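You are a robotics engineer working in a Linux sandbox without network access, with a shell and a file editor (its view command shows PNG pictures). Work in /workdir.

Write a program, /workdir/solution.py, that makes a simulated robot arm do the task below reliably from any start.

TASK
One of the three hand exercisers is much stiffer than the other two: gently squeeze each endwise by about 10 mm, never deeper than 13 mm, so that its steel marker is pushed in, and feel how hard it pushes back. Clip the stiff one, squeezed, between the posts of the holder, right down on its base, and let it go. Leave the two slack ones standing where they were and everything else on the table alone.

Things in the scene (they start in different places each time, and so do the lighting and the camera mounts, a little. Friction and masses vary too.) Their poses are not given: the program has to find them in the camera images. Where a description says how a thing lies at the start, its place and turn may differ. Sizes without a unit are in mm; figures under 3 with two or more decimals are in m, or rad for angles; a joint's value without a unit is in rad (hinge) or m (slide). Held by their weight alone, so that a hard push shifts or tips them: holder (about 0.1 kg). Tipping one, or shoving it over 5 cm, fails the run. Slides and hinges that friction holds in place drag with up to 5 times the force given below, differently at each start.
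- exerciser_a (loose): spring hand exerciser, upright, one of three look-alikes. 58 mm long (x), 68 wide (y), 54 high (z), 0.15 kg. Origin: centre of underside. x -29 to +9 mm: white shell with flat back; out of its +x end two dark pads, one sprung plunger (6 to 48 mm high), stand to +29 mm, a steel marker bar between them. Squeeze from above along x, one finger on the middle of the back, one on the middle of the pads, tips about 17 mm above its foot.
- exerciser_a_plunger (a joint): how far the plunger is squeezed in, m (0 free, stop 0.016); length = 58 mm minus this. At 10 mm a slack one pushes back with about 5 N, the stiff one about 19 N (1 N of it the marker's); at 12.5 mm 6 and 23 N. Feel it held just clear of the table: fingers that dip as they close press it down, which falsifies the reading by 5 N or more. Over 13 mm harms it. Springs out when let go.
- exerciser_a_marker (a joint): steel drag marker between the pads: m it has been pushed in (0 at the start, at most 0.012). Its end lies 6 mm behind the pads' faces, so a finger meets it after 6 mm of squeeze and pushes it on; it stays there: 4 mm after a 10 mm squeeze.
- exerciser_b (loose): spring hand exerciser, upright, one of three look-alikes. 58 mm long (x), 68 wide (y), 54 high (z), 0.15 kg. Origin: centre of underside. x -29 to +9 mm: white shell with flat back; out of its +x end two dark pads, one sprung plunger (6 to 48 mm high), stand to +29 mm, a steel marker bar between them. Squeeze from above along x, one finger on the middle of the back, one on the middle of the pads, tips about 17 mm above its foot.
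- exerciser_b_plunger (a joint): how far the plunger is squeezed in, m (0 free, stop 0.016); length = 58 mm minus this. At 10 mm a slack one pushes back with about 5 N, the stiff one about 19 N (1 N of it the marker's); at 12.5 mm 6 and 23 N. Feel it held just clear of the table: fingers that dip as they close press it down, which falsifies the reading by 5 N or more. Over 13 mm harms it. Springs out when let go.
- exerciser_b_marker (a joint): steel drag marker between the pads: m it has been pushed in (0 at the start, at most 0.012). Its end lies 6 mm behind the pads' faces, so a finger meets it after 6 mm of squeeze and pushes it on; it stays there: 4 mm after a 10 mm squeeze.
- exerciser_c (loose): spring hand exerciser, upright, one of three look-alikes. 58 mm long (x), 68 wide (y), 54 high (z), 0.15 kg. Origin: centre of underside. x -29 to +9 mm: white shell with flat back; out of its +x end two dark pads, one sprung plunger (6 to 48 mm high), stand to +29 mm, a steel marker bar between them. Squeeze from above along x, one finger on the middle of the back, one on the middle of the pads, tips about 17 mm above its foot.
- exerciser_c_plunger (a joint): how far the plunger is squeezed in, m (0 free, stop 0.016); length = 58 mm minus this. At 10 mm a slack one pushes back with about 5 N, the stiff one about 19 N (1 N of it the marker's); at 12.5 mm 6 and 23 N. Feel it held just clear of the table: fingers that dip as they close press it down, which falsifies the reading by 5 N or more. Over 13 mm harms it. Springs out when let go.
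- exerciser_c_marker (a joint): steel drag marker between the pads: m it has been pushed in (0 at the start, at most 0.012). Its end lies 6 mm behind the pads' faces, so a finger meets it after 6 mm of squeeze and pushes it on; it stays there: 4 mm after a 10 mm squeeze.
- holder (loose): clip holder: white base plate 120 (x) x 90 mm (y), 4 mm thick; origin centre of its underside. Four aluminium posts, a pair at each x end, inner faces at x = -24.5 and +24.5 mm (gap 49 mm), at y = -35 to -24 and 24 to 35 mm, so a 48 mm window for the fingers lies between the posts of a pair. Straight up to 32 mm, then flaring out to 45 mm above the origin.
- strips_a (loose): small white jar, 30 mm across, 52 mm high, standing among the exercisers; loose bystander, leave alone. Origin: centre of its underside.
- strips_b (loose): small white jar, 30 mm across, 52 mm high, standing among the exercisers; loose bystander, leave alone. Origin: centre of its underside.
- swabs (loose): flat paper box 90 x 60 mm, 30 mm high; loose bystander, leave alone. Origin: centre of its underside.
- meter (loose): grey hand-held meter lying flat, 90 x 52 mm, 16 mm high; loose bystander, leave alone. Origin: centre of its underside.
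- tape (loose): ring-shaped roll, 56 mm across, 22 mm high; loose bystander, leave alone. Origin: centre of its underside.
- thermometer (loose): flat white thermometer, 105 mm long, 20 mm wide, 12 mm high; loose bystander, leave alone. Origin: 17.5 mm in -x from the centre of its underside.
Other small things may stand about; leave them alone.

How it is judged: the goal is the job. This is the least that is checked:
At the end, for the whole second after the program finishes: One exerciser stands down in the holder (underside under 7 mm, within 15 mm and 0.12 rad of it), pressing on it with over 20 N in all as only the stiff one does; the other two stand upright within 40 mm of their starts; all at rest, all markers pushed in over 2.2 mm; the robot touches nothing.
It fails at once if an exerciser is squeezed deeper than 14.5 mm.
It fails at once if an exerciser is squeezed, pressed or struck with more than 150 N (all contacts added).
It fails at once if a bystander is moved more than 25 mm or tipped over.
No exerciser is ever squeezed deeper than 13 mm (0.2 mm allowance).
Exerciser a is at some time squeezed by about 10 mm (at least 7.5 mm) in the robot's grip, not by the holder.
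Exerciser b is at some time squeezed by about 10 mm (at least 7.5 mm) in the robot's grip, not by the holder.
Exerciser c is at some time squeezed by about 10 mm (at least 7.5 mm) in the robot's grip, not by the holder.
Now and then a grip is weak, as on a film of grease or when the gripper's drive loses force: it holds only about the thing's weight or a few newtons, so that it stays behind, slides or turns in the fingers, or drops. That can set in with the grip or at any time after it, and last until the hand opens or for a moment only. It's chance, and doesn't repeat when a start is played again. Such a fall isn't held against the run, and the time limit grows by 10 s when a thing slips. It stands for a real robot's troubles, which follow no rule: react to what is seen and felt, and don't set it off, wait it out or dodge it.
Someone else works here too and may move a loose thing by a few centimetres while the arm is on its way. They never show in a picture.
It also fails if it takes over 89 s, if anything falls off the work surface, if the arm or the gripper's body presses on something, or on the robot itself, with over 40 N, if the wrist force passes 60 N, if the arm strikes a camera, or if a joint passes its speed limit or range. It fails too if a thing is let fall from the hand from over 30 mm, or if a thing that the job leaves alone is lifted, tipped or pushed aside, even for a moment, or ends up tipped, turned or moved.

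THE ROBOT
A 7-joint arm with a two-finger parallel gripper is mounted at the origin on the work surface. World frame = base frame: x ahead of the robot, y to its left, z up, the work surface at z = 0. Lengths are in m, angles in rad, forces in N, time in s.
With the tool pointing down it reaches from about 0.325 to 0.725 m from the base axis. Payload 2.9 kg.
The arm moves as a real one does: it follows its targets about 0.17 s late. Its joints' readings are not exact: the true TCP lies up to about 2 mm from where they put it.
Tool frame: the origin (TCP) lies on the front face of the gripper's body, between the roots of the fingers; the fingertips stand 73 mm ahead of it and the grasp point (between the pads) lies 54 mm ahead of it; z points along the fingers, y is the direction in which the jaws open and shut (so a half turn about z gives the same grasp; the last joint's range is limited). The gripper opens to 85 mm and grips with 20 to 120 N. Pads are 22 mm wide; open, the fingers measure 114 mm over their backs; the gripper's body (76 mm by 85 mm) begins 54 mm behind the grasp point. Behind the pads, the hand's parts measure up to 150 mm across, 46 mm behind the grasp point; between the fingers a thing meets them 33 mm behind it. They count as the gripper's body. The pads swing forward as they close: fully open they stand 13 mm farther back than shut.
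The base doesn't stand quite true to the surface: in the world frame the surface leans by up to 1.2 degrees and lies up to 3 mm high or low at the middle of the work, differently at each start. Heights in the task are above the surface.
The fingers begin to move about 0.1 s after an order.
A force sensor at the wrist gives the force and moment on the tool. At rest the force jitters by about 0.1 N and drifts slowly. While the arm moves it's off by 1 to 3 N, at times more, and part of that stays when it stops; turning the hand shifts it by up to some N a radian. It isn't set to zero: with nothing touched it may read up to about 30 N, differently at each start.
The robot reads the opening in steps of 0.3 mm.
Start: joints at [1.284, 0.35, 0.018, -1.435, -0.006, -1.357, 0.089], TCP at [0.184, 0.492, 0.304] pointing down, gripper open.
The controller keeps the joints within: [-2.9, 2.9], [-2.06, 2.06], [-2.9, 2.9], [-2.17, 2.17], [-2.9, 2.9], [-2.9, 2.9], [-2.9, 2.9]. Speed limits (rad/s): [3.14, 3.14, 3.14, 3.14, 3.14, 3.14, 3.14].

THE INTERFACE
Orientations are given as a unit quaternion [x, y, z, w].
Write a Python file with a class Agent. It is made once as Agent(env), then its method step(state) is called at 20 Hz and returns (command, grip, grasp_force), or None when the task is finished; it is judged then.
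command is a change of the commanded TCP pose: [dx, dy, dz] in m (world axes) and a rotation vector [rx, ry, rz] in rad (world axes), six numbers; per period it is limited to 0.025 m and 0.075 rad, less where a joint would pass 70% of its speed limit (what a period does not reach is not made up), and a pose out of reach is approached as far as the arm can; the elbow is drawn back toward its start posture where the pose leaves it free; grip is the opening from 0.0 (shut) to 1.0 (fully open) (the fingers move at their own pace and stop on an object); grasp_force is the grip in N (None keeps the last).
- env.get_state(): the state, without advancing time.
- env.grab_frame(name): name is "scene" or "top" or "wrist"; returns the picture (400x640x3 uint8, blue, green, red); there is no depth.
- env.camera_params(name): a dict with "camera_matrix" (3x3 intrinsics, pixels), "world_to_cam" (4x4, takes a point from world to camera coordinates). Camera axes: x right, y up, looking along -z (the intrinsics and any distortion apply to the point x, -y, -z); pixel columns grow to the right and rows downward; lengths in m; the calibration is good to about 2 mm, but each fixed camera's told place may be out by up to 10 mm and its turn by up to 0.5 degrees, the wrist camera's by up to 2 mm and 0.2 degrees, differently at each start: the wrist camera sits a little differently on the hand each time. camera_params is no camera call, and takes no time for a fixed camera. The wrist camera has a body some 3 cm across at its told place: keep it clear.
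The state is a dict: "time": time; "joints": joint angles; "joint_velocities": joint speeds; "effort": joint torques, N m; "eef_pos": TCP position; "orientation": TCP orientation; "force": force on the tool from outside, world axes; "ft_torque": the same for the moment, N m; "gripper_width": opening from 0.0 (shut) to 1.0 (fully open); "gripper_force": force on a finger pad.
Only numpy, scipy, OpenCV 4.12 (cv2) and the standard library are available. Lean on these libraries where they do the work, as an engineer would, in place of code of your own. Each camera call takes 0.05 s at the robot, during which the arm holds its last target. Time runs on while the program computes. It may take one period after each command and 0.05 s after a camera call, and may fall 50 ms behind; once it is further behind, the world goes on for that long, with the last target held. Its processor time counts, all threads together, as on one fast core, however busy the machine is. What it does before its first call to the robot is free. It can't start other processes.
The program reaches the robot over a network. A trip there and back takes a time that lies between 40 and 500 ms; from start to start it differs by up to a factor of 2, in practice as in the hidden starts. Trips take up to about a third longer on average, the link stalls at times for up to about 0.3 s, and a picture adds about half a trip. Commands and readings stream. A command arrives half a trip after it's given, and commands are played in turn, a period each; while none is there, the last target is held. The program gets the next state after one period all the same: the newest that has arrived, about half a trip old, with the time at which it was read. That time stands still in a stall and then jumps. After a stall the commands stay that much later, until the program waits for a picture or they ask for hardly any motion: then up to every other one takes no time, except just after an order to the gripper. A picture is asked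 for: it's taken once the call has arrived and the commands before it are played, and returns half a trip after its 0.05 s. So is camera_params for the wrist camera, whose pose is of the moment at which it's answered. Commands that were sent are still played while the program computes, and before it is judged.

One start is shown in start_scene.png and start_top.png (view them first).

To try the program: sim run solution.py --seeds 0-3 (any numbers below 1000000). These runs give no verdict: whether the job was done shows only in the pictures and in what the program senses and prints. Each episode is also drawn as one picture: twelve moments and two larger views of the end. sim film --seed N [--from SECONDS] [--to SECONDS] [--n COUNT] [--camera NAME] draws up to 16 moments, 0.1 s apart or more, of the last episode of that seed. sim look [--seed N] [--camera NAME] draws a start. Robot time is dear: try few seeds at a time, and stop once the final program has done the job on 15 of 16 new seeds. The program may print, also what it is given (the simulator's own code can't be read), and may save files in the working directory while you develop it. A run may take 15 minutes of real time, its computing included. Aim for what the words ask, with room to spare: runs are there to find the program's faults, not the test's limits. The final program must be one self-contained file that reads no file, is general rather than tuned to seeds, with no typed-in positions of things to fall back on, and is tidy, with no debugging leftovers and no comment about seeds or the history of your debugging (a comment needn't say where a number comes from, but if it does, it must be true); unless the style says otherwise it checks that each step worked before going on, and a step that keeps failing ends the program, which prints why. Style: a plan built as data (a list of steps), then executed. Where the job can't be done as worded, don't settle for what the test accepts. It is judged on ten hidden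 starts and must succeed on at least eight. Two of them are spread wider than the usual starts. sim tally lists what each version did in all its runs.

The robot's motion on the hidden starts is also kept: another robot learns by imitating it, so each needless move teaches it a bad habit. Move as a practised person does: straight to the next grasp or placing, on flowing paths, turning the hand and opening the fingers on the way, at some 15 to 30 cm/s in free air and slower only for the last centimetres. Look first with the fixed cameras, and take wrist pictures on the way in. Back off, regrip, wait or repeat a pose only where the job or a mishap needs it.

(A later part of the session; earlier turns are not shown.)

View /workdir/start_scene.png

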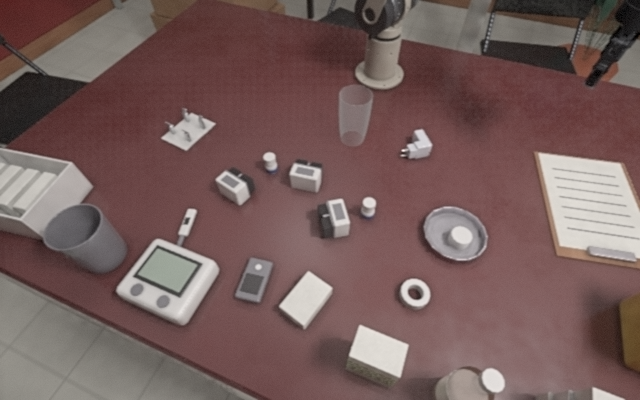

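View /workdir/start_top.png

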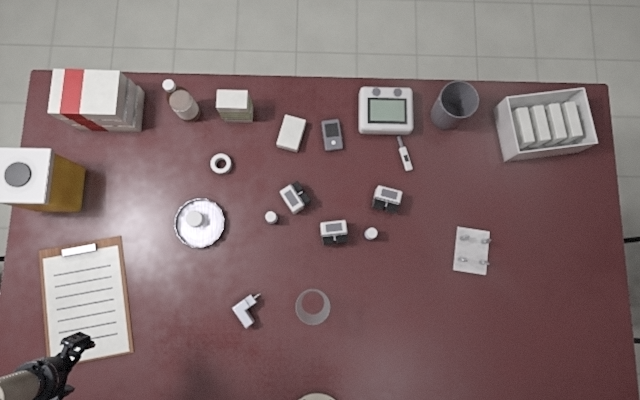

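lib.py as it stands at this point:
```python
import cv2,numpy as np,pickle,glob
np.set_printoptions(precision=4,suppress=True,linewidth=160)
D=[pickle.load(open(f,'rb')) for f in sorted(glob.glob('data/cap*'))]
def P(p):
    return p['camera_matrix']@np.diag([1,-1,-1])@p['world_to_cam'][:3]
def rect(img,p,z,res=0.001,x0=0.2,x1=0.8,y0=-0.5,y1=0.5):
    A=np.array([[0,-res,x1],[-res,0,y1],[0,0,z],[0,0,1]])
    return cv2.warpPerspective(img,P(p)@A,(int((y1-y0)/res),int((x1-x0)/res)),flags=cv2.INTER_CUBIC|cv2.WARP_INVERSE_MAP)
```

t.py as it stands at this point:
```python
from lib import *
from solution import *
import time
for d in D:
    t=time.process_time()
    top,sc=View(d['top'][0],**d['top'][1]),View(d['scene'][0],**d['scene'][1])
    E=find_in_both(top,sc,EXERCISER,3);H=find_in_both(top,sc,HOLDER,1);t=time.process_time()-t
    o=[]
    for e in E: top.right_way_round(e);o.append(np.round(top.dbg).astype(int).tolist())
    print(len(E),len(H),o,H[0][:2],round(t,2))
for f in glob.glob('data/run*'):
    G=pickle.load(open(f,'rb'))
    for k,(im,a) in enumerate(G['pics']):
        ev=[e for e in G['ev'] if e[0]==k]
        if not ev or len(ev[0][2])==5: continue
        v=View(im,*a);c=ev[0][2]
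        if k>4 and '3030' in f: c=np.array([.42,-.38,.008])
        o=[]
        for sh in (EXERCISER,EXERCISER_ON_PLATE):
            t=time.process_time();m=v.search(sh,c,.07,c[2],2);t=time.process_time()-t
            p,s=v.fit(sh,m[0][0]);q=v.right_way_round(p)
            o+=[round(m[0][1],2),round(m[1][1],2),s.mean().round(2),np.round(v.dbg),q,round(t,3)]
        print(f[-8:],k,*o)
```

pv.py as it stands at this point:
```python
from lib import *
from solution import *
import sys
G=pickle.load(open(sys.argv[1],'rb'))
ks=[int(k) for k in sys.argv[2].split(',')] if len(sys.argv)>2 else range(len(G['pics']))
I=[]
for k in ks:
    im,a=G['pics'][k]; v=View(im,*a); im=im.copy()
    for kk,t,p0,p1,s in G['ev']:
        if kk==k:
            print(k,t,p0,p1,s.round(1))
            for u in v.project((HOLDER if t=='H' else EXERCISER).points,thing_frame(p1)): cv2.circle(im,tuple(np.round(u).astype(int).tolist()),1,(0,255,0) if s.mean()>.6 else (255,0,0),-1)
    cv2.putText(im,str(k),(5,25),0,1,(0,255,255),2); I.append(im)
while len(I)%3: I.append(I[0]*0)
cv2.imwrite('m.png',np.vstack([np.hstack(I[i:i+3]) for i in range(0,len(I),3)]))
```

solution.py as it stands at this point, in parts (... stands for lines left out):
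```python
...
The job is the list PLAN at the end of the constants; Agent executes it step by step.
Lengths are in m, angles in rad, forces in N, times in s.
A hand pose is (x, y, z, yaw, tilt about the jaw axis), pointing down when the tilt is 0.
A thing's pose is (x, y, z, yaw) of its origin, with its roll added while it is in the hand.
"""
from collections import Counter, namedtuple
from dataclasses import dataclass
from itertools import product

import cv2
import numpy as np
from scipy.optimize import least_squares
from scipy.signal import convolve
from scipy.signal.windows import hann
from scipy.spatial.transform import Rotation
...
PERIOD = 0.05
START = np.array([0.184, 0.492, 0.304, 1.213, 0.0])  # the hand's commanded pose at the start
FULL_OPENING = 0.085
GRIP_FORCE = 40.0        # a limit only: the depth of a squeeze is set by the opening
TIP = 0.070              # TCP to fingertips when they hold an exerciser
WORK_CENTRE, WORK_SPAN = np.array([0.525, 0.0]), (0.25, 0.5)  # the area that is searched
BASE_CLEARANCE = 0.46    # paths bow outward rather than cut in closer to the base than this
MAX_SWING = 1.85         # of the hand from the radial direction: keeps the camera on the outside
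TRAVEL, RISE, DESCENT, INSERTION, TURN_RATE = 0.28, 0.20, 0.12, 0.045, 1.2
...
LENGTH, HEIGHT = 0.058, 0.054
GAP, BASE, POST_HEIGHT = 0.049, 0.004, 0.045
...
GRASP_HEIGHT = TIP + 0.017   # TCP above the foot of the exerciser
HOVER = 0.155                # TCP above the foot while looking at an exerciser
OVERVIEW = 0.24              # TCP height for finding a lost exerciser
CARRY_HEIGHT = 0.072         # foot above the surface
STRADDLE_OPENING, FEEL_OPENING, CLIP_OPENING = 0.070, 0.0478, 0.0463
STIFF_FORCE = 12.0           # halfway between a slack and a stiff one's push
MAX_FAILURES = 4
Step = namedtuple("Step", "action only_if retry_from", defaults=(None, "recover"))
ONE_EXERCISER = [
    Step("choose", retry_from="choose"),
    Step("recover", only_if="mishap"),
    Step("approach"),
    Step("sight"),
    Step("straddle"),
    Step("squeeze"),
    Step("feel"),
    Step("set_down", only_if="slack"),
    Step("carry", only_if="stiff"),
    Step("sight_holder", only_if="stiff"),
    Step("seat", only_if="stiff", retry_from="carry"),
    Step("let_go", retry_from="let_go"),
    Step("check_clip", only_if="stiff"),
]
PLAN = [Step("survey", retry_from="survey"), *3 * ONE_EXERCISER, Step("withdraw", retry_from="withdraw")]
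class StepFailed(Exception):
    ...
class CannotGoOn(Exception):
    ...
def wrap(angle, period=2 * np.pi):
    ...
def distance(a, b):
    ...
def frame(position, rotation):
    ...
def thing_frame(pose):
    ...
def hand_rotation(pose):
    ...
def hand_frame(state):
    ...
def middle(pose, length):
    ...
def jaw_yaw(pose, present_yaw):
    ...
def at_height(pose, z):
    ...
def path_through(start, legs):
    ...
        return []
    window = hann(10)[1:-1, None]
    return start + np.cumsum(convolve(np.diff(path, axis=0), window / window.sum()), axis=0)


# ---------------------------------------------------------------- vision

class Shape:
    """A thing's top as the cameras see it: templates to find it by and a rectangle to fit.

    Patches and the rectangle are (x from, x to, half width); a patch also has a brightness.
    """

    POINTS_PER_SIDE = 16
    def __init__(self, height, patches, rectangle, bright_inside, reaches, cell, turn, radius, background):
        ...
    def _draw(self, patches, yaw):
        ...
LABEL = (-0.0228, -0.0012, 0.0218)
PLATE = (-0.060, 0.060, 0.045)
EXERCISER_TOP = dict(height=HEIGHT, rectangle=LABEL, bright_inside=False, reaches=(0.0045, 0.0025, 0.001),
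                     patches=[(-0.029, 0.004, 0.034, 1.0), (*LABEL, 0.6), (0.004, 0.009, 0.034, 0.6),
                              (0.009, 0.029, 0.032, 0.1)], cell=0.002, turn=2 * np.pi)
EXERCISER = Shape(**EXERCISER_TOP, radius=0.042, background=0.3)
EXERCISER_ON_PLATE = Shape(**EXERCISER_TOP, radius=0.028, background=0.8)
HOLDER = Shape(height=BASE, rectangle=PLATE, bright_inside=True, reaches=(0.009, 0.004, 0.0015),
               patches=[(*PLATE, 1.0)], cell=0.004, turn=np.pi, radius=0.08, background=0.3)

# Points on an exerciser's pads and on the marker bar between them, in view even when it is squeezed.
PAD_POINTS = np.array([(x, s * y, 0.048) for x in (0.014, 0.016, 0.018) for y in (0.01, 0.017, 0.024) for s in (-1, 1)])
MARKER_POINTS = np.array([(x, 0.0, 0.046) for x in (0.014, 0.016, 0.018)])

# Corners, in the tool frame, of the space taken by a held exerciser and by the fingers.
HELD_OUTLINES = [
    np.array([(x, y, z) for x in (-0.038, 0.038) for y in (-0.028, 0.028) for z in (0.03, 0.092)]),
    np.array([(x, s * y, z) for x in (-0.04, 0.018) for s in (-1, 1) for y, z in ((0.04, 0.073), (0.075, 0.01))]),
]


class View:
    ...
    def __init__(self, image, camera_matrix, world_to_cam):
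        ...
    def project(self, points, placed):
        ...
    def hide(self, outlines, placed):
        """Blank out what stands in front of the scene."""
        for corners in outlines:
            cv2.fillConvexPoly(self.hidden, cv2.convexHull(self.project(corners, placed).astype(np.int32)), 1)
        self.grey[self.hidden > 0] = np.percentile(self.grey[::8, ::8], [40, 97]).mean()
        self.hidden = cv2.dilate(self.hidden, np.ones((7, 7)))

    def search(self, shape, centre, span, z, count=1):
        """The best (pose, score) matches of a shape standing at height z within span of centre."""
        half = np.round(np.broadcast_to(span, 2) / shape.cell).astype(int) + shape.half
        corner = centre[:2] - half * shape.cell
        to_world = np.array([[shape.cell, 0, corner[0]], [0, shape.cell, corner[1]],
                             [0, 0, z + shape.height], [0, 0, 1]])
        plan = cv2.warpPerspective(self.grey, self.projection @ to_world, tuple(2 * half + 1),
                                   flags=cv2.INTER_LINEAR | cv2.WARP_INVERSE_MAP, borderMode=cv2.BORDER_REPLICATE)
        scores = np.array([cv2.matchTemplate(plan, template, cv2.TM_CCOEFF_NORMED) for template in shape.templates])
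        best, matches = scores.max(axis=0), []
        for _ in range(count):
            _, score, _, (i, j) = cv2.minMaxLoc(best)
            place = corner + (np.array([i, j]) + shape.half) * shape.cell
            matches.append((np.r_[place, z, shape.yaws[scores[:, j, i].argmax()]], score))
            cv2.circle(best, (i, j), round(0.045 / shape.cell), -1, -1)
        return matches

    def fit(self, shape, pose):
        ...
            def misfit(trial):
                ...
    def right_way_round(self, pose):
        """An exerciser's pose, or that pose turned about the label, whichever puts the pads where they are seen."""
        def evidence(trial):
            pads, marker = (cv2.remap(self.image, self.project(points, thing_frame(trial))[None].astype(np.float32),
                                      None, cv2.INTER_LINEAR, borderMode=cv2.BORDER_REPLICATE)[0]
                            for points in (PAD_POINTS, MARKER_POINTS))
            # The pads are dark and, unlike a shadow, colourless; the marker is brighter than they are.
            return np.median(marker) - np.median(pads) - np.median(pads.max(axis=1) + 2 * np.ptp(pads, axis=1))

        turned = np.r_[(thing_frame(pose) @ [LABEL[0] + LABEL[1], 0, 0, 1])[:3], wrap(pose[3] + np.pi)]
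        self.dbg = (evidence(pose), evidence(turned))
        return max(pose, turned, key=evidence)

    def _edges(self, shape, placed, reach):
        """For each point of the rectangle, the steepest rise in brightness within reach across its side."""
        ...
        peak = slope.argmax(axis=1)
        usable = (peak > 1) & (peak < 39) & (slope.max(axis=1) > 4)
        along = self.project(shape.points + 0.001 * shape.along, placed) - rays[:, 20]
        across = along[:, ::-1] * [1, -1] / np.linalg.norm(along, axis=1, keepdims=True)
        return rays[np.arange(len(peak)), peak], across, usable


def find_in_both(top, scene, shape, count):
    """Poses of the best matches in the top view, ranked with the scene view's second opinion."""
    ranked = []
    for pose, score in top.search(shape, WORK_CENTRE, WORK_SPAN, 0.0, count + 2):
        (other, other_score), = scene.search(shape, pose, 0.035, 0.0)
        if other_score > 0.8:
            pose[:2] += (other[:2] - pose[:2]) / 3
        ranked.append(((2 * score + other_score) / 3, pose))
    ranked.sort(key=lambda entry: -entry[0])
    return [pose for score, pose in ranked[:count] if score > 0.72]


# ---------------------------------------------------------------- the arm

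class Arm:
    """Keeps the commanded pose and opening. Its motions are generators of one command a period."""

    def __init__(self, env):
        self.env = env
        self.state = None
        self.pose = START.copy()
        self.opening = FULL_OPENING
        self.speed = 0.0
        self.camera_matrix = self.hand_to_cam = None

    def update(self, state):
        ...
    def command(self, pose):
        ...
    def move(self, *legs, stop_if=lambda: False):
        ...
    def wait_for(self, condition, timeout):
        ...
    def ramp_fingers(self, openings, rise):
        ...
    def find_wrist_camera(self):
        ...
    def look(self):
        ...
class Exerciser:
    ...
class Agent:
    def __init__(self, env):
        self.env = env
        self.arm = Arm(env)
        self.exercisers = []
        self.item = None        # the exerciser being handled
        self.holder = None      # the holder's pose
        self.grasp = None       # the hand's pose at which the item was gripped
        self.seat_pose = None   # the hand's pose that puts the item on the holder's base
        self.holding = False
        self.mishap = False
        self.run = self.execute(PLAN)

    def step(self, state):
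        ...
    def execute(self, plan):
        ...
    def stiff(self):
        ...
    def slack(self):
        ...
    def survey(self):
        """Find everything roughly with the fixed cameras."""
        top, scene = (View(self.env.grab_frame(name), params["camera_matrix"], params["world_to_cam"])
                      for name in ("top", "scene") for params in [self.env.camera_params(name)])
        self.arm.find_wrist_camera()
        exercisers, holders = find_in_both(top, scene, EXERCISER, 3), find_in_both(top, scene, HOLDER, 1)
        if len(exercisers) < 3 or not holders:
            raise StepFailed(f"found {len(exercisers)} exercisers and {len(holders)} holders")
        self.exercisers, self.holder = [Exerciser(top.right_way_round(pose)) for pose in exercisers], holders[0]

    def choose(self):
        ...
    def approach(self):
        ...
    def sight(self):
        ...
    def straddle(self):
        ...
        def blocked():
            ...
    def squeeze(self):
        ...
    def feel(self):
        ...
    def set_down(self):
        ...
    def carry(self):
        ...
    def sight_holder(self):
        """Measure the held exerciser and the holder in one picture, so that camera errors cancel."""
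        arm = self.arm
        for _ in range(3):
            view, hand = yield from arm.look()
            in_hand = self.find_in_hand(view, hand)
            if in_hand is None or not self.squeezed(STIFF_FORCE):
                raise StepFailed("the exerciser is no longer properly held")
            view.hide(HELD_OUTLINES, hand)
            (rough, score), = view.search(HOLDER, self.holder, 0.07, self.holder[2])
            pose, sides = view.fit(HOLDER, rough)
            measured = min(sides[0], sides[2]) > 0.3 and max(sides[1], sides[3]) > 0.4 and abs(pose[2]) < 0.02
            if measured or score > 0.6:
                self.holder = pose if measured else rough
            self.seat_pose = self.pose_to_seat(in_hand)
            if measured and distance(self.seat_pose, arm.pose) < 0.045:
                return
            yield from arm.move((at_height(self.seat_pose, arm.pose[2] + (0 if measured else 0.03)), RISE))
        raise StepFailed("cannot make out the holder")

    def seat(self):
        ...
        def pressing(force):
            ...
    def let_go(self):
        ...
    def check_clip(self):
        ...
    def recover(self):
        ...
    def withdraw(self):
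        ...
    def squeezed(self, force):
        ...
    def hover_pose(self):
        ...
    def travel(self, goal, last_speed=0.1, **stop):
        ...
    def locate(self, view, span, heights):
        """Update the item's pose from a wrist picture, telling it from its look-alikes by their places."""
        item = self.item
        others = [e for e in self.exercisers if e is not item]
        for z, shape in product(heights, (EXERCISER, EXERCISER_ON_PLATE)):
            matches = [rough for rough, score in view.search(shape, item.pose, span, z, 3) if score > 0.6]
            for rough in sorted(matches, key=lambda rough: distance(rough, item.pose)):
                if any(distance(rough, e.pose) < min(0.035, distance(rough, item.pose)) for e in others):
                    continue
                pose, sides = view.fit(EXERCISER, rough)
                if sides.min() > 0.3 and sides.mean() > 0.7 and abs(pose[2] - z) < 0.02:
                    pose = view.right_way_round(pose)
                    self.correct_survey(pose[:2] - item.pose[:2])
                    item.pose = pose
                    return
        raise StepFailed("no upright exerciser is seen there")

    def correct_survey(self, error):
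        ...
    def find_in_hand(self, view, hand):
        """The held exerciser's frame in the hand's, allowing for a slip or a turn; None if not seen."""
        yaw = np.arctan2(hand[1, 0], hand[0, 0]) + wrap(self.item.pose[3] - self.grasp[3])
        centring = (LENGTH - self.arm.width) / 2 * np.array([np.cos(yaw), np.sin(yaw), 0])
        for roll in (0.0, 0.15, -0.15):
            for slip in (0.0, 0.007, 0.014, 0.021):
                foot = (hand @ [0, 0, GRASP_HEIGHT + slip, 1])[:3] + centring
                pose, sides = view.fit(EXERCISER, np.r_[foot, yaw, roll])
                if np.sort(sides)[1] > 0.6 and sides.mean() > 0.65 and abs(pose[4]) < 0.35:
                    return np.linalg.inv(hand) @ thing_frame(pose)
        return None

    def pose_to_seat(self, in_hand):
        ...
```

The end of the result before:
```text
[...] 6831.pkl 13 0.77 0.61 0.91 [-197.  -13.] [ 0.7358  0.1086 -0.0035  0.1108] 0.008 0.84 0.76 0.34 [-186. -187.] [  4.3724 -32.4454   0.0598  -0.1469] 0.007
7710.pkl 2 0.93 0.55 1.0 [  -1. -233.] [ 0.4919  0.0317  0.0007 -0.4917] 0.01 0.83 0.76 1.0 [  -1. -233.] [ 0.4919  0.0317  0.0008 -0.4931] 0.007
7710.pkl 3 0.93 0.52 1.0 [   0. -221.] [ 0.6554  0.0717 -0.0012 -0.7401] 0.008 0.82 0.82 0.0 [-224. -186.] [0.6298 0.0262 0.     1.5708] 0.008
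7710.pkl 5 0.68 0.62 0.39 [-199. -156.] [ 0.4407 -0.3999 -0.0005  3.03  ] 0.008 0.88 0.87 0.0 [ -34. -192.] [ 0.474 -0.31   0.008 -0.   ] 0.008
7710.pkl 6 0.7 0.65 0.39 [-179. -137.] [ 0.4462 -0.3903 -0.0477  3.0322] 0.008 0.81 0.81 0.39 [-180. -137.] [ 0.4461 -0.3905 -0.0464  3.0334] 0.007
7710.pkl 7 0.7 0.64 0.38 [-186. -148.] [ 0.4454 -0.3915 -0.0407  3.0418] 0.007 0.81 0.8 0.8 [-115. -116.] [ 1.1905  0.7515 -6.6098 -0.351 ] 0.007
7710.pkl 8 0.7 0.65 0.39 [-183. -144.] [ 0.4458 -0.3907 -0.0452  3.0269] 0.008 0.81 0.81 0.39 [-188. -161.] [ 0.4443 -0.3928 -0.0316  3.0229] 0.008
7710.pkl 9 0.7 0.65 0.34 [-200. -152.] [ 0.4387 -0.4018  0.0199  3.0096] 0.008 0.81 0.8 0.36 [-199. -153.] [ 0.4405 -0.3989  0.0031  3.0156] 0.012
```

```bash
cd /workdir; python3 - <<'E'
s=open('solution.py').read()
def rep(a,b):
    global s
    assert s.count(a)==1,a
    s=s.replace(a,b)
a=s.index("class Shape:");b=s.index("# Corners, in the tool")
s=s[:a]+'''class Pattern:
    """The shades of a thing's top, at 36 turns: what the fixed cameras find it by.

    A patch is (x from, x to, half width, brightness); a cell is the size of a template's pixel.
    """

    def __init__(self, height, patches, radius, cell, turn):
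        self.height, self.cell, self.half = height, cell, round(radius / cell)
        self.yaws = np.linspace(-turn / 2, turn / 2, 36, endpoint=False)
        self.templates = [self._draw(patches, yaw) for yaw in self.yaws]

    def _draw(self, patches, yaw):
        size = 2 * self.half + 1
        x, y = np.meshgrid(*[(np.arange(3 * size) - 3 * self.half - 1) * self.cell / 3] * 2)
        u, v = np.cos(yaw) * x + np.sin(yaw) * y, np.cos(yaw) * y - np.sin(yaw) * x
        canvas = np.full(x.shape, 0.3, np.float32)
        for low, high, half, brightness in patches:
            canvas[(u > low) & (u < high) & (abs(v) < half)] = brightness
        return cv2.GaussianBlur(cv2.resize(canvas, (size, size), interpolation=cv2.INTER_AREA), (0, 0), 0.7)

    def scores(self, plan):
        return np.array([cv2.matchTemplate(plan, template, cv2.TM_CCOEFF_NORMED) for template in self.templates])


class Outline(Pattern):
    """A rectangle on a thing's top: the wrist camera finds it by the direction of its edges, in any shade."""

    POINTS_PER_SIDE = 16

    def __init__(self, height, rectangle, bright_inside, radius, cell, reaches):
        super().__init__(height, [(*rectangle, 1.0 if bright_inside else 0.0)], radius, cell, np.pi)
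        slopes = [self._slopes(template) for template in self.templates]
        self.templates = [slope / np.linalg.norm(slope, axis=2).sum() for slope in slopes]
        self.reaches = reaches  # how far each pass of a fit looks for an edge
        low, high, half = rectangle
        corners = np.array([(low, half, height), (low, -half, height), (high, -half, height), (high, half, height)])
        sides = np.roll(corners, -1, axis=0) - corners
        shares = np.linspace(0.08, 0.92, self.POINTS_PER_SIDE)
        self.points = (corners[:, None] + shares[:, None] * sides[:, None]).reshape(-1, 3)
        self.along = np.repeat(sides / np.linalg.norm(sides, axis=1, keepdims=True), self.POINTS_PER_SIDE, axis=0)
        self.to_bright = np.cross([0, 0, 1 if bright_inside else -1], self.along)

    @staticmethod
    def _slopes(plan):
        return np.dstack(np.gradient(plan))

    def scores(self, plan):
        slopes = self._slopes(cv2.GaussianBlur(plan, (0, 0), 0.7))
        directions = slopes / (np.linalg.norm(slopes, axis=2, keepdims=True) + 3)
        return np.array([cv2.matchTemplate(directions, template, cv2.TM_CCORR) for template in self.templates])


LABEL_RECTANGLE = (-0.0228, -0.0012, 0.0218)
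PLATE_RECTANGLE = (-0.060, 0.060, 0.045)
EXERCISER = Pattern(HEIGHT, [(-0.029, 0.004, 0.034, 1.0), (*LABEL_RECTANGLE, 0.6), (0.004, 0.009, 0.034, 0.6),
                             (0.009, 0.029, 0.032, 0.1)], radius=0.042, cell=0.0025, turn=2 * np.pi)
HOLDER = Pattern(BASE, [(*PLATE_RECTANGLE, 1.0)], radius=0.08, cell=0.004, turn=np.pi)
LABEL = Outline(HEIGHT, LABEL_RECTANGLE, bright_inside=False, radius=0.036, cell=0.002, reaches=(0.0045, 0.0025, 0.001))
PLATE = Outline(BASE, PLATE_RECTANGLE, bright_inside=True, radius=0.084, cell=0.004, reaches=(0.009, 0.004, 0.0015))

# Points on an exerciser's pads and on the marker bar between them.
PAD_POINTS = np.array([(x, s * y, 0.048) for x in (0.015, 0.018, 0.023) for y in (0.01, 0.017, 0.024) for s in (-1, 1)])
MARKER_POINTS = np.array([(x, 0.0, 0.046) for x in (0.014, 0.016, 0.018)])

'''+s[b:]
rep("        scores = np.array([cv2.matchTemplate(plan, template, cv2.TM_CCOEFF_NORMED) for template in shape.templates])\n","        scores = shape.scores(plan)\n")
rep("LABEL[0] + LABEL[1]","sum(LABEL_RECTANGLE[:2])")
rep("round(0.045 / shape.cell)","round(0.04 / shape.cell)")
rep('''        for z, shape in product(heights, (EXERCISER, EXERCISER_ON_PLATE)):
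            matches = [rough for rough, score in view.search(shape, item.pose, span, z, 3) if score > 0.6]
            for rough in sorted(matches, key=lambda rough: distance(rough, item.pose)):
                if any(distance(rough, e.pose) < min(0.035, distance(rough, item.pose)) for e in others):
                    continue
                pose, sides = view.fit(EXERCISER, rough)
                if sides.min() > 0.3 and sides.mean() > 0.7 and abs(pose[2] - z) < 0.02:
                    pose = view.right_way_round(pose)
                    self.correct_survey(pose[:2] - item.pose[:2])
                    item.pose = pose
                    return
''','''        for z in heights:
            fits = [view.fit(LABEL, rough) for rough, score in view.search(LABEL, item.pose, span, z, 3) if score > 0.3]
            poses = [view.right_way_round(pose) for pose, sides in fits
                     if sides.min() > 0.3 and sides.mean() > 0.7 and abs(pose[2] - z) < 0.02]
            for pose in sorted(poses, key=lambda pose: distance(pose, item.pose)):
                if not any(distance(pose, e.pose) < min(0.035, distance(pose, item.pose)) for e in others):
                    self.correct_survey(pose[:2] - item.pose[:2])
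                    item.pose = pose
                    return
''')
rep("from itertools import product\n","")
rep("view.search(HOLDER, self.holder","view.search(PLATE, self.holder")
rep("view.fit(HOLDER, rough)","view.fit(PLATE, rough)")
rep("measured or score > 0.6","measured or score > 0.25")
rep("view.fit(EXERCISER, np.r_","view.fit(LABEL, np.r_")
rep('''        """Blank out what stands in front of the scene."""''','''        """Keep the edges of what stands in front of the scene out of the fits."""''')
rep('''        self.grey[self.hidden > 0] = np.percentile(self.grey[::8, ::8], [40, 97]).mean()
''','')
rep("        self.env = env\n        self.arm = Arm(env)","        cv2.setNumThreads(1)\n        self.env = env\n        self.arm = Arm(env)")
open('solution.py','w').write(s)
E
sed -i 's/is HOLDER/is PLATE/' dbg.py; sed -i "s/HOLDER if t=='H' else EXERCISER/PLATE if t=='H' else LABEL/" pv.py
cat > t.py <<'E'
from lib import *
from solution import *
import time
cv2.setNumThreads(1)
I=[]
for d in D:
    t=time.process_time()
    top,sc=View(d['top'][0],**d['top'][1]),View(d['scene'][0],**d['scene'][1])
    E=find_in_both(top,sc,EXERCISER,3);H=find_in_both(top,sc,HOLDER,1);t=time.process_time()-t
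    o=[]
    for e in E:
        q=top.right_way_round(e);o.append(np.round(top.dbg).astype(int).tolist())
        A=thing_frame(q)@np.array([[.001,0,-.07],[0,-.001,.07],[0,0,.054],[0,0,1]])
        I.append(cv2.warpPerspective(d['top'][0],top.projection@A,(140,140),flags=cv2.INTER_CUBIC|cv2.WARP_INVERSE_MAP))
    print(len(E),len(H),o,H[0][:2],round(t,2))
cv2.imwrite('m.png',np.vstack([np.hstack(I[i:i+12]) for i in range(0,60,12)]))
for f in glob.glob('data/run*'):
    G=pickle.load(open(f,'rb'))
    for k,(im,a) in enumerate(G['pics']):
        ev=[e for e in G['ev'] if e[0]==k]
        if not ev: continue
        v=View(im,*a);c=ev[0][2]
        if len(c)==5:
            print('holder',v.search(PLATE,c,.07,0,3));continue
        if k>4 and '3030' in f: c=np.array([.42,-.38,.008])
        t=time.process_time();m=v.search(LABEL,c,.07,c[2],3);t=time.process_time()-t
        F=[v.fit(LABEL,x[0]) for x in m];q=v.right_way_round(F[0][0])
        print(f[-8:],k,np.round([x[1] for x in m],2),np.round([x[1].mean() for x in F],2),np.round(v.dbg),q,round(t,3))
E
python3 t.py
```

View /workdir/m.png

```text
3 1 [[-12, -155], [-41, -170], [0, -155]] [0.5917 0.388 ] 0.99
3 1 [[-54, -175], [-82, -135], [55, -204]] [0.5623 0.2747] 0.97
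3 1 [[-127, -179], [-13, -176], [-23, -207]] [ 0.5063 -0.256 ] 0.89
3 1 [[-2, -167], [-37, -136], [-34, -172]] [ 0.4143 -0.3707] 0.87
3 1 [[-107, -89], [-26, -175], [-64, -154]] [ 0.481  -0.4027] 0.87
3 1 [[-51, -208], [-126, -10], [-10, -162]] [ 0.5743 -0.3973] 0.88
3 1 [[-37, -205], [-59, -169], [-132, 24]] [ 0.561 -0.324] 0.89
3 1 [[-121, -119], [-34, -206], [-32, -163]] [0.433 0.292] 0.85
3 1 [[-71, -191], [-8, -193], [-33, -187]] [ 0.4077 -0.364 ] 0.93
3 1 [[-112, -32], [-11, -153], [-84, -175]] [ 0.413 -0.252] 1.09
3 1 [[-120, -54], [-80, -224], [-1, -216]] [0.537  0.2827] 0.84
3 1 [[-60, -189], [-146, -20], [-70, -175]] [0.453  0.2613] 0.83
3 1 [[-79, -127], [-57, -206], [-101, -136]] [ 0.4943 -0.2387] 0.84
3 1 [[-56, -194], [-198, -79], [-128, -179]] [0.5237 0.2773] 0.84
3 1 [[-11, -193], [-130, -73], [12, -217]] [ 0.509  -0.3427] 0.91
3 1 [[-86, -97], [-126, -18], [-40, -201]] [ 0.4983 -0.372 ] 0.86
3 1 [[-98, -94], [-56, -190], [13, -186]] [ 0.4077 -0.2893] 0.85
3 1 [[-47, -191], [-46, -180], [-76, -179]] [ 0.4797 -0.3093] 0.89
3 1 [[-18, -219], [-4, -155], [-40, -174]] [ 0.5743 -0.2867] 0.87
3 1 [[-123, -150], [-35, -125], [-115, -104]] [ 0.5823 -0.3347] 0.94
9049.pkl 2 [0.66 0.51 0.5 ] [1.   0.52 0.28] [  18. -166.] [0.5503 0.1843 0.0013 1.3229] 0.3
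9049.pkl 3 [0.68 0.61 0.5 ] [1.   0.48 0.44] [  52. -157.] [ 0.5962  0.1798 -0.0014  1.0779] 0.314
9049.pkl 4 [0.73 0.67 0.6 ] [1.   0.41 0.39] [  50. -227.] [0.5959 0.1805 0.0009 1.0717] 0.341
9049.pkl 5 [0.7  0.67 0.47] [1.   0.59 0.62] [  74. -171.] [0.6435 0.1812 0.0001 0.9569] 0.295
9049.pkl 6 [0.7  0.66 0.56] [0.95 0.31 0.31] [  62. -208.] [0.6432 0.1801 0.0022 0.9541] 0.294
9049.pkl 7 [0.72 0.66 0.52] [1.   0.5  0.67] [  85. -167.] [0.6762 0.1839 0.0009 0.7964] 0.333
9049.pkl 8 [0.69 0.66 0.55] [0.91 0.31 0.  ] [  87. -190.] [0.676  0.1834 0.0016 0.7927] 0.307
9049.pkl 9 [0.68 0.65 0.54] [1.   0.45 0.41] [  90. -204.] [0.6977 0.1881 0.0016 0.4913] 0.352
9049.pkl 10 [0.65 0.63 0.59] [1.   0.45 0.34] [  91. -211.] [0.6981 0.1868 0.0041 0.4858] 0.293
6831.pkl 2 [0.75 0.5  0.5 ] [1.   0.66 0.27] [  -4. -238.] [ 0.493   0.0329  0.002  -0.4918] 0.288
6831.pkl 3 [0.74 0.55 0.46] [1.   0.41 0.45] [  10. -229.] [ 0.4833  0.0398  0.0005 -0.5187] 0.29
6831.pkl 4 [0.74 0.5  0.48] [1.   0.44 0.33] [  -6. -231.] [ 0.4834  0.0393  0.0017 -0.508 ] 0.315
6831.pkl 5 [0.73 0.44 0.39] [1.   0.39 0.41] [  19. -234.] [ 0.4454  0.063   0.0005 -0.332 ] 0.399
6831.pkl 6 [0.73 0.48 0.43] [1.   0.38 0.31] [  15. -236.] [ 0.4459  0.0613  0.0022 -0.3383] 0.327
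6831.pkl 7 [0.69 0.63 0.52] [1.   0.58 0.27] [ -24. -227.] [ 0.6553  0.0716 -0.0013 -0.7438] 0.31
6831.pkl 8 [0.7  0.54 0.43] [1.   0.52 0.59] [   7. -240.] [ 0.6682  0.087  -0.0035 -0.457 ] 0.299
6831.pkl 9 [0.75 0.55 0.45] [1.   0.47 0.52] [  13. -228.] [ 0.6678  0.0854 -0.0015 -0.464 ] 0.302
6831.pkl 10 [0.7  0.55 0.46] [1.   0.27 0.27] [   2. -209.] [ 0.7108  0.1035 -0.004  -0.011 ] 0.298
6831.pkl 11 [0.74 0.56 0.46] [1.   0.2  0.31] [   0. -200.] [ 0.7108  0.1019 -0.002  -0.0146] 0.288
6831.pkl 12 [0.7  0.56 0.52] [1.   0.44 0.27] [ -14. -204.] [ 0.7359  0.1098 -0.0049  0.1147] 0.302
6831.pkl 13 [0.69 0.59 0.56] [0.91 0.36 0.27] [ -17. -203.] [ 0.7358  0.1086 -0.0035  0.1101] 0.294
7710.pkl 2 [0.75 0.51 0.51] [1.   0.58 0.38] [  -3. -234.] [ 0.4919  0.0317  0.0008 -0.4931] 0.39
7710.pkl 3 [0.7  0.66 0.51] [1.   0.39 0.28] [  -4. -217.] [ 0.6554  0.0717 -0.0012 -0.7401] 0.372
holder [(array([ 0.4195, -0.3776,  0.    , -0.1745]), 0.6852407455444336), (array([ 0.4435, -0.3096,  0.    ,  1.4835]), 0.43907320499420166), (array([ 0.4595, -0.3856,  0.    , -0.1745]), 0.37381306290626526)]
7710.pkl 5 [0.62 0.5  0.46] [0.98 0.33 0.3 ] [-213.    9.] [ 0.4167 -0.381   0.0068  2.9815] 0.314
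7710.pkl 6 [0.63 0.47 0.4 ] [1.  0.  0.5] [-214.    8.] [ 0.4174 -0.3804  0.0058  2.9774] 0.31
7710.pkl 7 [0.63 0.47 0.4 ] [1.   0.   0.34] [-216.   15.] [ 0.4174 -0.3803  0.0058  2.9806] 0.316
7710.pkl 8 [0.63 0.46 0.4 ] [1.   0.   0.77] [-216.   16.] [ 0.4173 -0.3803  0.0062  2.9765] 0.312
7710.pkl 9 [0.63 0.46 0.4 ] [0.98 0.   0.81] [-216.   16.] [ 0.4174 -0.3803  0.0061  2.977 ] 0.312
```

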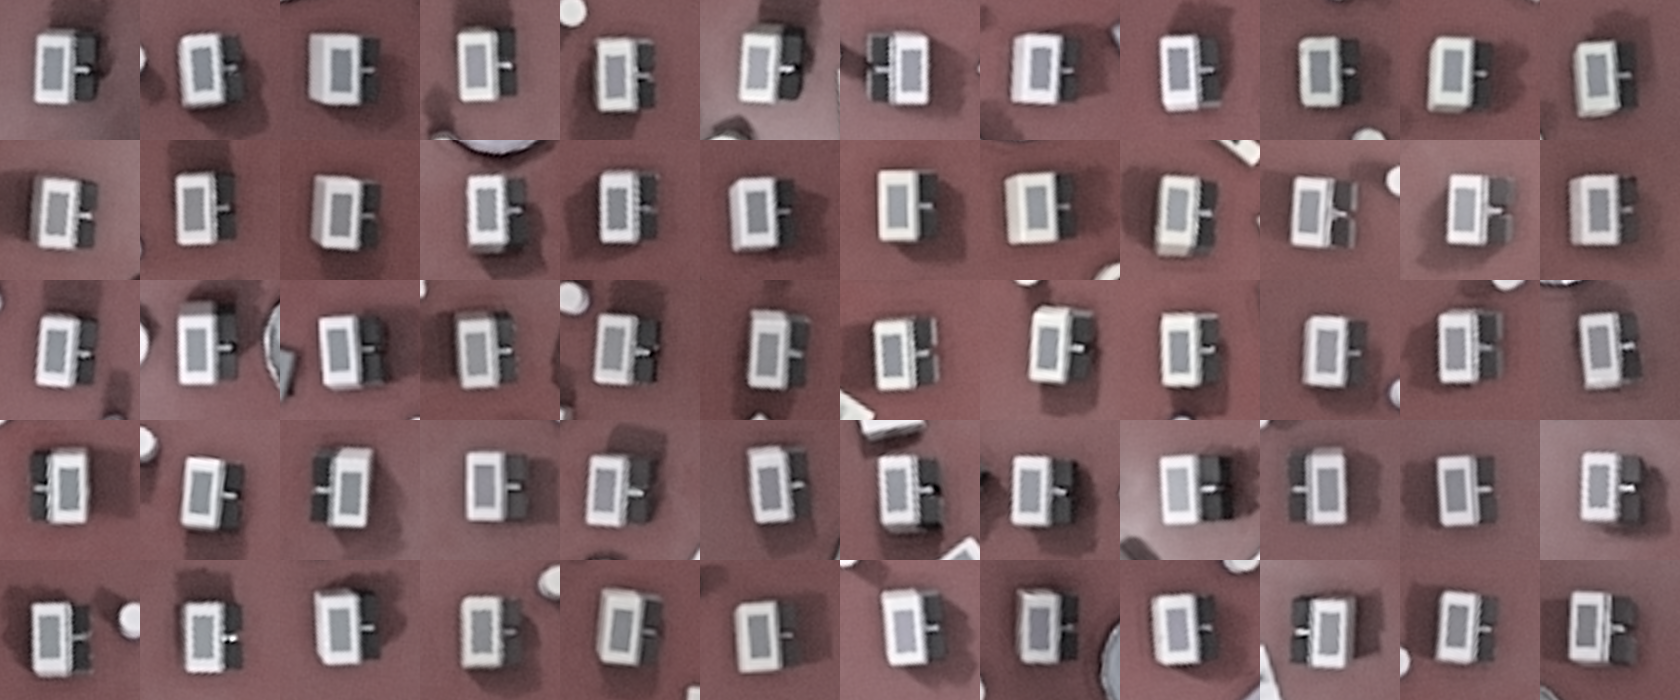

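```bash
cd /workdir; python3 - <<'E'
s=open('solution.py').read()
def rep(a,b):
    global s
    assert s.count(a)==1,a
    s=s.replace(a,b)
rep('''        slopes = [self._slopes(template) for template in self.templates]
        self.templates = [slope / np.linalg.norm(slope, axis=2).sum() for slope in slopes]
''','''        self.templates = [np.array(slopes) / np.hypot(*slopes).sum() for slopes in map(np.gradient, self.templates)]
''')
rep('''    @staticmethod
    def _slopes(plan):
        return np.dstack(np.gradient(plan))

''','')
rep('''        slopes = self._slopes(cv2.GaussianBlur(plan, (0, 0), 0.7))
        directions = slopes / (np.linalg.norm(slopes, axis=2, keepdims=True) + 3)
        return np.array([cv2.matchTemplate(directions, template, cv2.TM_CCORR) for template in self.templates])
''','''        slopes = np.array(np.gradient(cv2.GaussianBlur(plan, (0, 0), 0.7)))
        directions = slopes / (np.hypot(*slopes) + 3)
        return np.array([sum(cv2.matchTemplate(directions[axis], template[axis], cv2.TM_CCORR) for axis in (0, 1))
                         for template in self.templates])
''')
rep('''        self.exercisers, self.holder = [Exerciser(top.right_way_round(pose)) for pose in exercisers], holders[0]
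''','''        self.exercisers, self.holder = [Exerciser(pose) for pose in exercisers], holders[0]
''')
a=s.index("def find_in_both");b=s.index("# ---------------------------------------------------------------- the arm")
s=s[:a]+'''def find_in_both(top, scene, pattern, count):
    """Poses of the best matches in the top view, ranked with the scene view's second opinion."""
    ranked = []
    for pose, score in top.search(pattern, WORK_CENTRE, WORK_SPAN, 0.0, count + 2):
        (_, second_opinion), = scene.search(pattern, pose, 0.04, 0.0)
        ranked.append(((2 * score + second_opinion) / 3, pose))
    ranked.sort(key=lambda entry: -entry[0])
    return [pose for score, pose in ranked[:count] if score > 0.72]


'''+s[b:]
rep('''        self.exercisers, self.holder = [Exerciser(pose) for pose in exercisers], holders[0]
''','''        labels = [top.search(LABEL, pose, 0.04, 0.0)[0][0] for pose in exercisers]
        self.exercisers, self.holder = [Exerciser(top.right_way_round(pose)) for pose in labels], holders[0]
''')
rep("sides.min() > 0.3 and sides.mean() > 0.7","sides.min() > 0.4 and sides.mean() > 0.8")
open('solution.py','w').write(s)
E
sed -i 's/q=top.right_way_round(e)/q=top.right_way_round(top.search(LABEL,e,.04,0)[0][0])/' t.py; python3 t.py | cut -c1-150
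cat > t3.py <<'E'
from lib import *
from solution import *
import time
cv2.setNumThreads(1)
d=D[0];top=View(d['top'][0],**d['top'][1])
for sh in (EXERCISER,HOLDER,LABEL,PLATE):
  for sp in (WORK_SPAN,.04,.05,.07,.09,.13):
    t=time.process_time();top.search(sh,WORK_CENTRE,sp,0);print(sh.half,sp,round(time.process_time()-t,3))
print(cv2.ipp.useIPP())
E
python3 t3.py
```

View /workdir/m.png

```text
3 1 [[-186, -23], [-21, -164], [3, -139]] [0.597 0.388] 1.05
3 1 [[-182, 36], [0, -147], [-203, 45]] [0.561 0.272] 0.96
3 1 [[-149, 12], [-12, -183], [-23, -207]] [ 0.509 -0.252] 0.92
3 1 [[2, -164], [-19, -178], [-170, 14]] [ 0.409 -0.368] 1.3
3 1 [[24, -107], [-186, 3], [1, -145]] [ 0.481 -0.408] 1.02
3 1 [[-2, -197], [-5, -130], [-3, -144]] [ 0.569 -0.396] 1.09
3 1 [[-207, 19], [-17, -178], [-113, -221]] [ 0.561 -0.324] 0.97
3 1 [[-159, -4], [-187, -20], [-49, -154]] [0.433 0.292] 0.93
3 1 [[-197, 6], [-192, -10], [-191, -22]] [ 0.409 -0.368] 0.9
3 1 [[-118, -6], [-176, -1], [0, -155]] [ 0.417 -0.252] 0.92
3 1 [[-145, 16], [-213, 38], [-214, 4]] [0.533 0.284] 0.93
3 1 [[-26, -173], [-150, -5], [-172, 32]] [0.453 0.26 ] 0.94
3 1 [[9, -133], [-206, 38], [47, -136]] [ 0.493 -0.236] 0.9
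3 1 [[-12, -187], [-194, 20], [11, -171]] [0.529 0.28 ] 0.88
3 1 [[-196, 17], [-173, 15], [-217, 9]] [ 0.509 -0.344] 0.89
3 1 [[12, -132], [4, -127], [-202, 12]] [ 0.497 -0.376] 0.9
3 1 [[0, -129], [56, -182], [9, -178]] [ 0.401 -0.296] 1.12
3 1 [[-41, -188], [-29, -167], [-36, -177]] [ 0.473 -0.308] 0.96
3 1 [[-4, -209], [-149, -1], [-5, -189]] [ 0.573 -0.288] 0.95
3 1 [[-107, 31], [-13, -126], [-1, -132]] [ 0.585 -0.332] 0.97
9049.pkl 2 [0.66 0.51 0.5 ] [1.   0.52 0.28] [  18. -166.] [0.5503 0.1843 0.0013 1.3229] 0.011
9049.pkl 3 [0.68 0.61 0.5 ] [1.   0.48 0.44] [  52. -157.] [ 0.5962  0.1798 -0.0014  1.0779] 0.011
9049.pkl 4 [0.73 0.67 0.6 ] [1.   0.41 0.39] [  50. -227.] [0.5959 0.1805 0.0009 1.0717] 0.012
9049.pkl 5 [0.7  0.67 0.47] [1.   0.59 0.62] [  74. -171.] [0.6435 0.1812 0.0001 0.9569] 0.012
9049.pkl 6 [0.7  0.66 0.56] [0.95 0.31 0.31] [  62. -208.] [0.6432 0.1801 0.0022 0.9541] 0.013
9049.pkl 7 [0.72 0.66 0.52] [1.   0.5  0.67] [  85. -167.] [0.6762 0.1839 0.0009 0.7964] 0.012
9049.pkl 8 [0.69 0.66 0.55] [0.91 0.31 0.  ] [  87. -190.] [0.676  0.1834 0.0016 0.7927] 0.011
9049.pkl 9 [0.68 0.65 0.54] [1.   0.45 0.41] [  90. -204.] [0.6977 0.1881 0.0016 0.4913] 0.011
9049.pkl 10 [0.65 0.63 0.59] [1.   0.45 0.34] [  91. -211.] [0.6981 0.1868 0.0041 0.4858] 0.011
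6831.pkl 2 [0.75 0.5  0.5 ] [1.   0.66 0.27] [  -4. -238.] [ 0.493   0.0329  0.002  -0.4918] 0.011
6831.pkl 3 [0.74 0.55 0.46] [1.   0.41 0.45] [  10. -229.] [ 0.4833  0.0398  0.0005 -0.5187] 0.011
6831.pkl 4 [0.74 0.5  0.48] [1.   0.44 0.33] [  -6. -231.] [ 0.4834  0.0393  0.0017 -0.508 ] 0.011
6831.pkl 5 [0.73 0.44 0.39] [1.   0.39 0.41] [  19. -234.] [ 0.4454  0.063   0.0005 -0.332 ] 0.012
6831.pkl 6 [0.73 0.48 0.43] [1.   0.38 0.31] [  15. -236.] [ 0.4459  0.0613  0.0022 -0.3383] 0.013
6831.pkl 7 [0.69 0.63 0.52] [1.   0.58 0.27] [ -24. -227.] [ 0.6553  0.0716 -0.0013 -0.7438] 0.013
6831.pkl 8 [0.7  0.54 0.43] [1.   0.52 0.59] [   7. -240.] [ 0.6682  0.087  -0.0035 -0.457 ] 0.013
6831.pkl 9 [0.75 0.55 0.45] [1.   0.47 0.52] [  13. -228.] [ 0.6678  0.0854 -0.0015 -0.464 ] 0.012
6831.pkl 10 [0.7  0.55 0.46] [1.   0.27 0.27] [   2. -209.] [ 0.7108  0.1035 -0.004  -0.011 ] 0.012
6831.pkl 11 [0.74 0.56 0.46] [1.   0.2  0.31] [   0. -200.] [ 0.7108  0.1019 -0.002  -0.0146] 0.011
6831.pkl 12 [0.7  0.56 0.52] [1.   0.44 0.27] [ -14. -204.] [ 0.7359  0.1098 -0.0049  0.1147] 0.012
6831.pkl 13 [0.69 0.59 0.56] [0.91 0.36 0.27] [ -17. -203.] [ 0.7358  0.1086 -0.0035  0.1101] 0.011
7710.pkl 2 [0.75 0.51 0.51] [1.   0.58 0.38] [  -3. -234.] [ 0.4919  0.0317  0.0008 -0.4931] 0.015
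7710.pkl 3 [0.7  0.66 0.51] [1.   0.39 0.28] [  -4. -217.] [ 0.6554  0.0717 -0.0012 -0.7401] 0.011
holder [(array([ 0.4195, -0.3776,  0.    , -0.1745]), 0.6852407455444336), (array([ 0.4435, -0.3096,  0.    ,  1.4835]), 0.43907320499420166), (array(
7710.pkl 5 [0.62 0.5  0.46] [0.98 0.33 0.3 ] [-213.    9.] [ 0.4167 -0.381   0.0068  2.9815] 0.014
7710.pkl 6 [0.63 0.47 0.4 ] [1.  0.  0.5] [-214.    8.] [ 0.4174 -0.3804  0.0058  2.9774] 0.011
7710.pkl 7 [0.63 0.47 0.4 ] [1.   0.   0.34] [-216.   15.] [ 0.4174 -0.3803  0.0058  2.9806] 0.012
7710.pkl 8 [0.63 0.46 0.4 ] [1.   0.   0.77] [-216.   16.] [ 0.4173 -0.3803  0.0062  2.9765] 0.012
7710.pkl 9 [0.63 0.46 0.4 ] [0.98 0.   0.81] [-216.   16.] [ 0.4174 -0.3803  0.0061  2.977 ] 0.011
17 (0.25, 0.5) 0.098
17 0.04 0.117
17 0.05 0.008
17 0.07 0.009
17 0.09 0.009
17 0.13 0.021
20 (0.25, 0.5) 0.059
20 0.04 0.169
20 0.05 0.137
20 0.07 0.116
20 0.09 0.007
20 0.13 0.008
18 (0.25, 0.5) 0.212
18 0.04 0.01
18 0.05 0.011
18 0.07 0.016
18 0.09 0.016
18 0.13 0.055
21 (0.25, 0.5) 0.086
21 0.04 0.221
21 0.05 0.251
21 0.07 0.273
21 0.09 0.015
21 0.13 0.016
True
```

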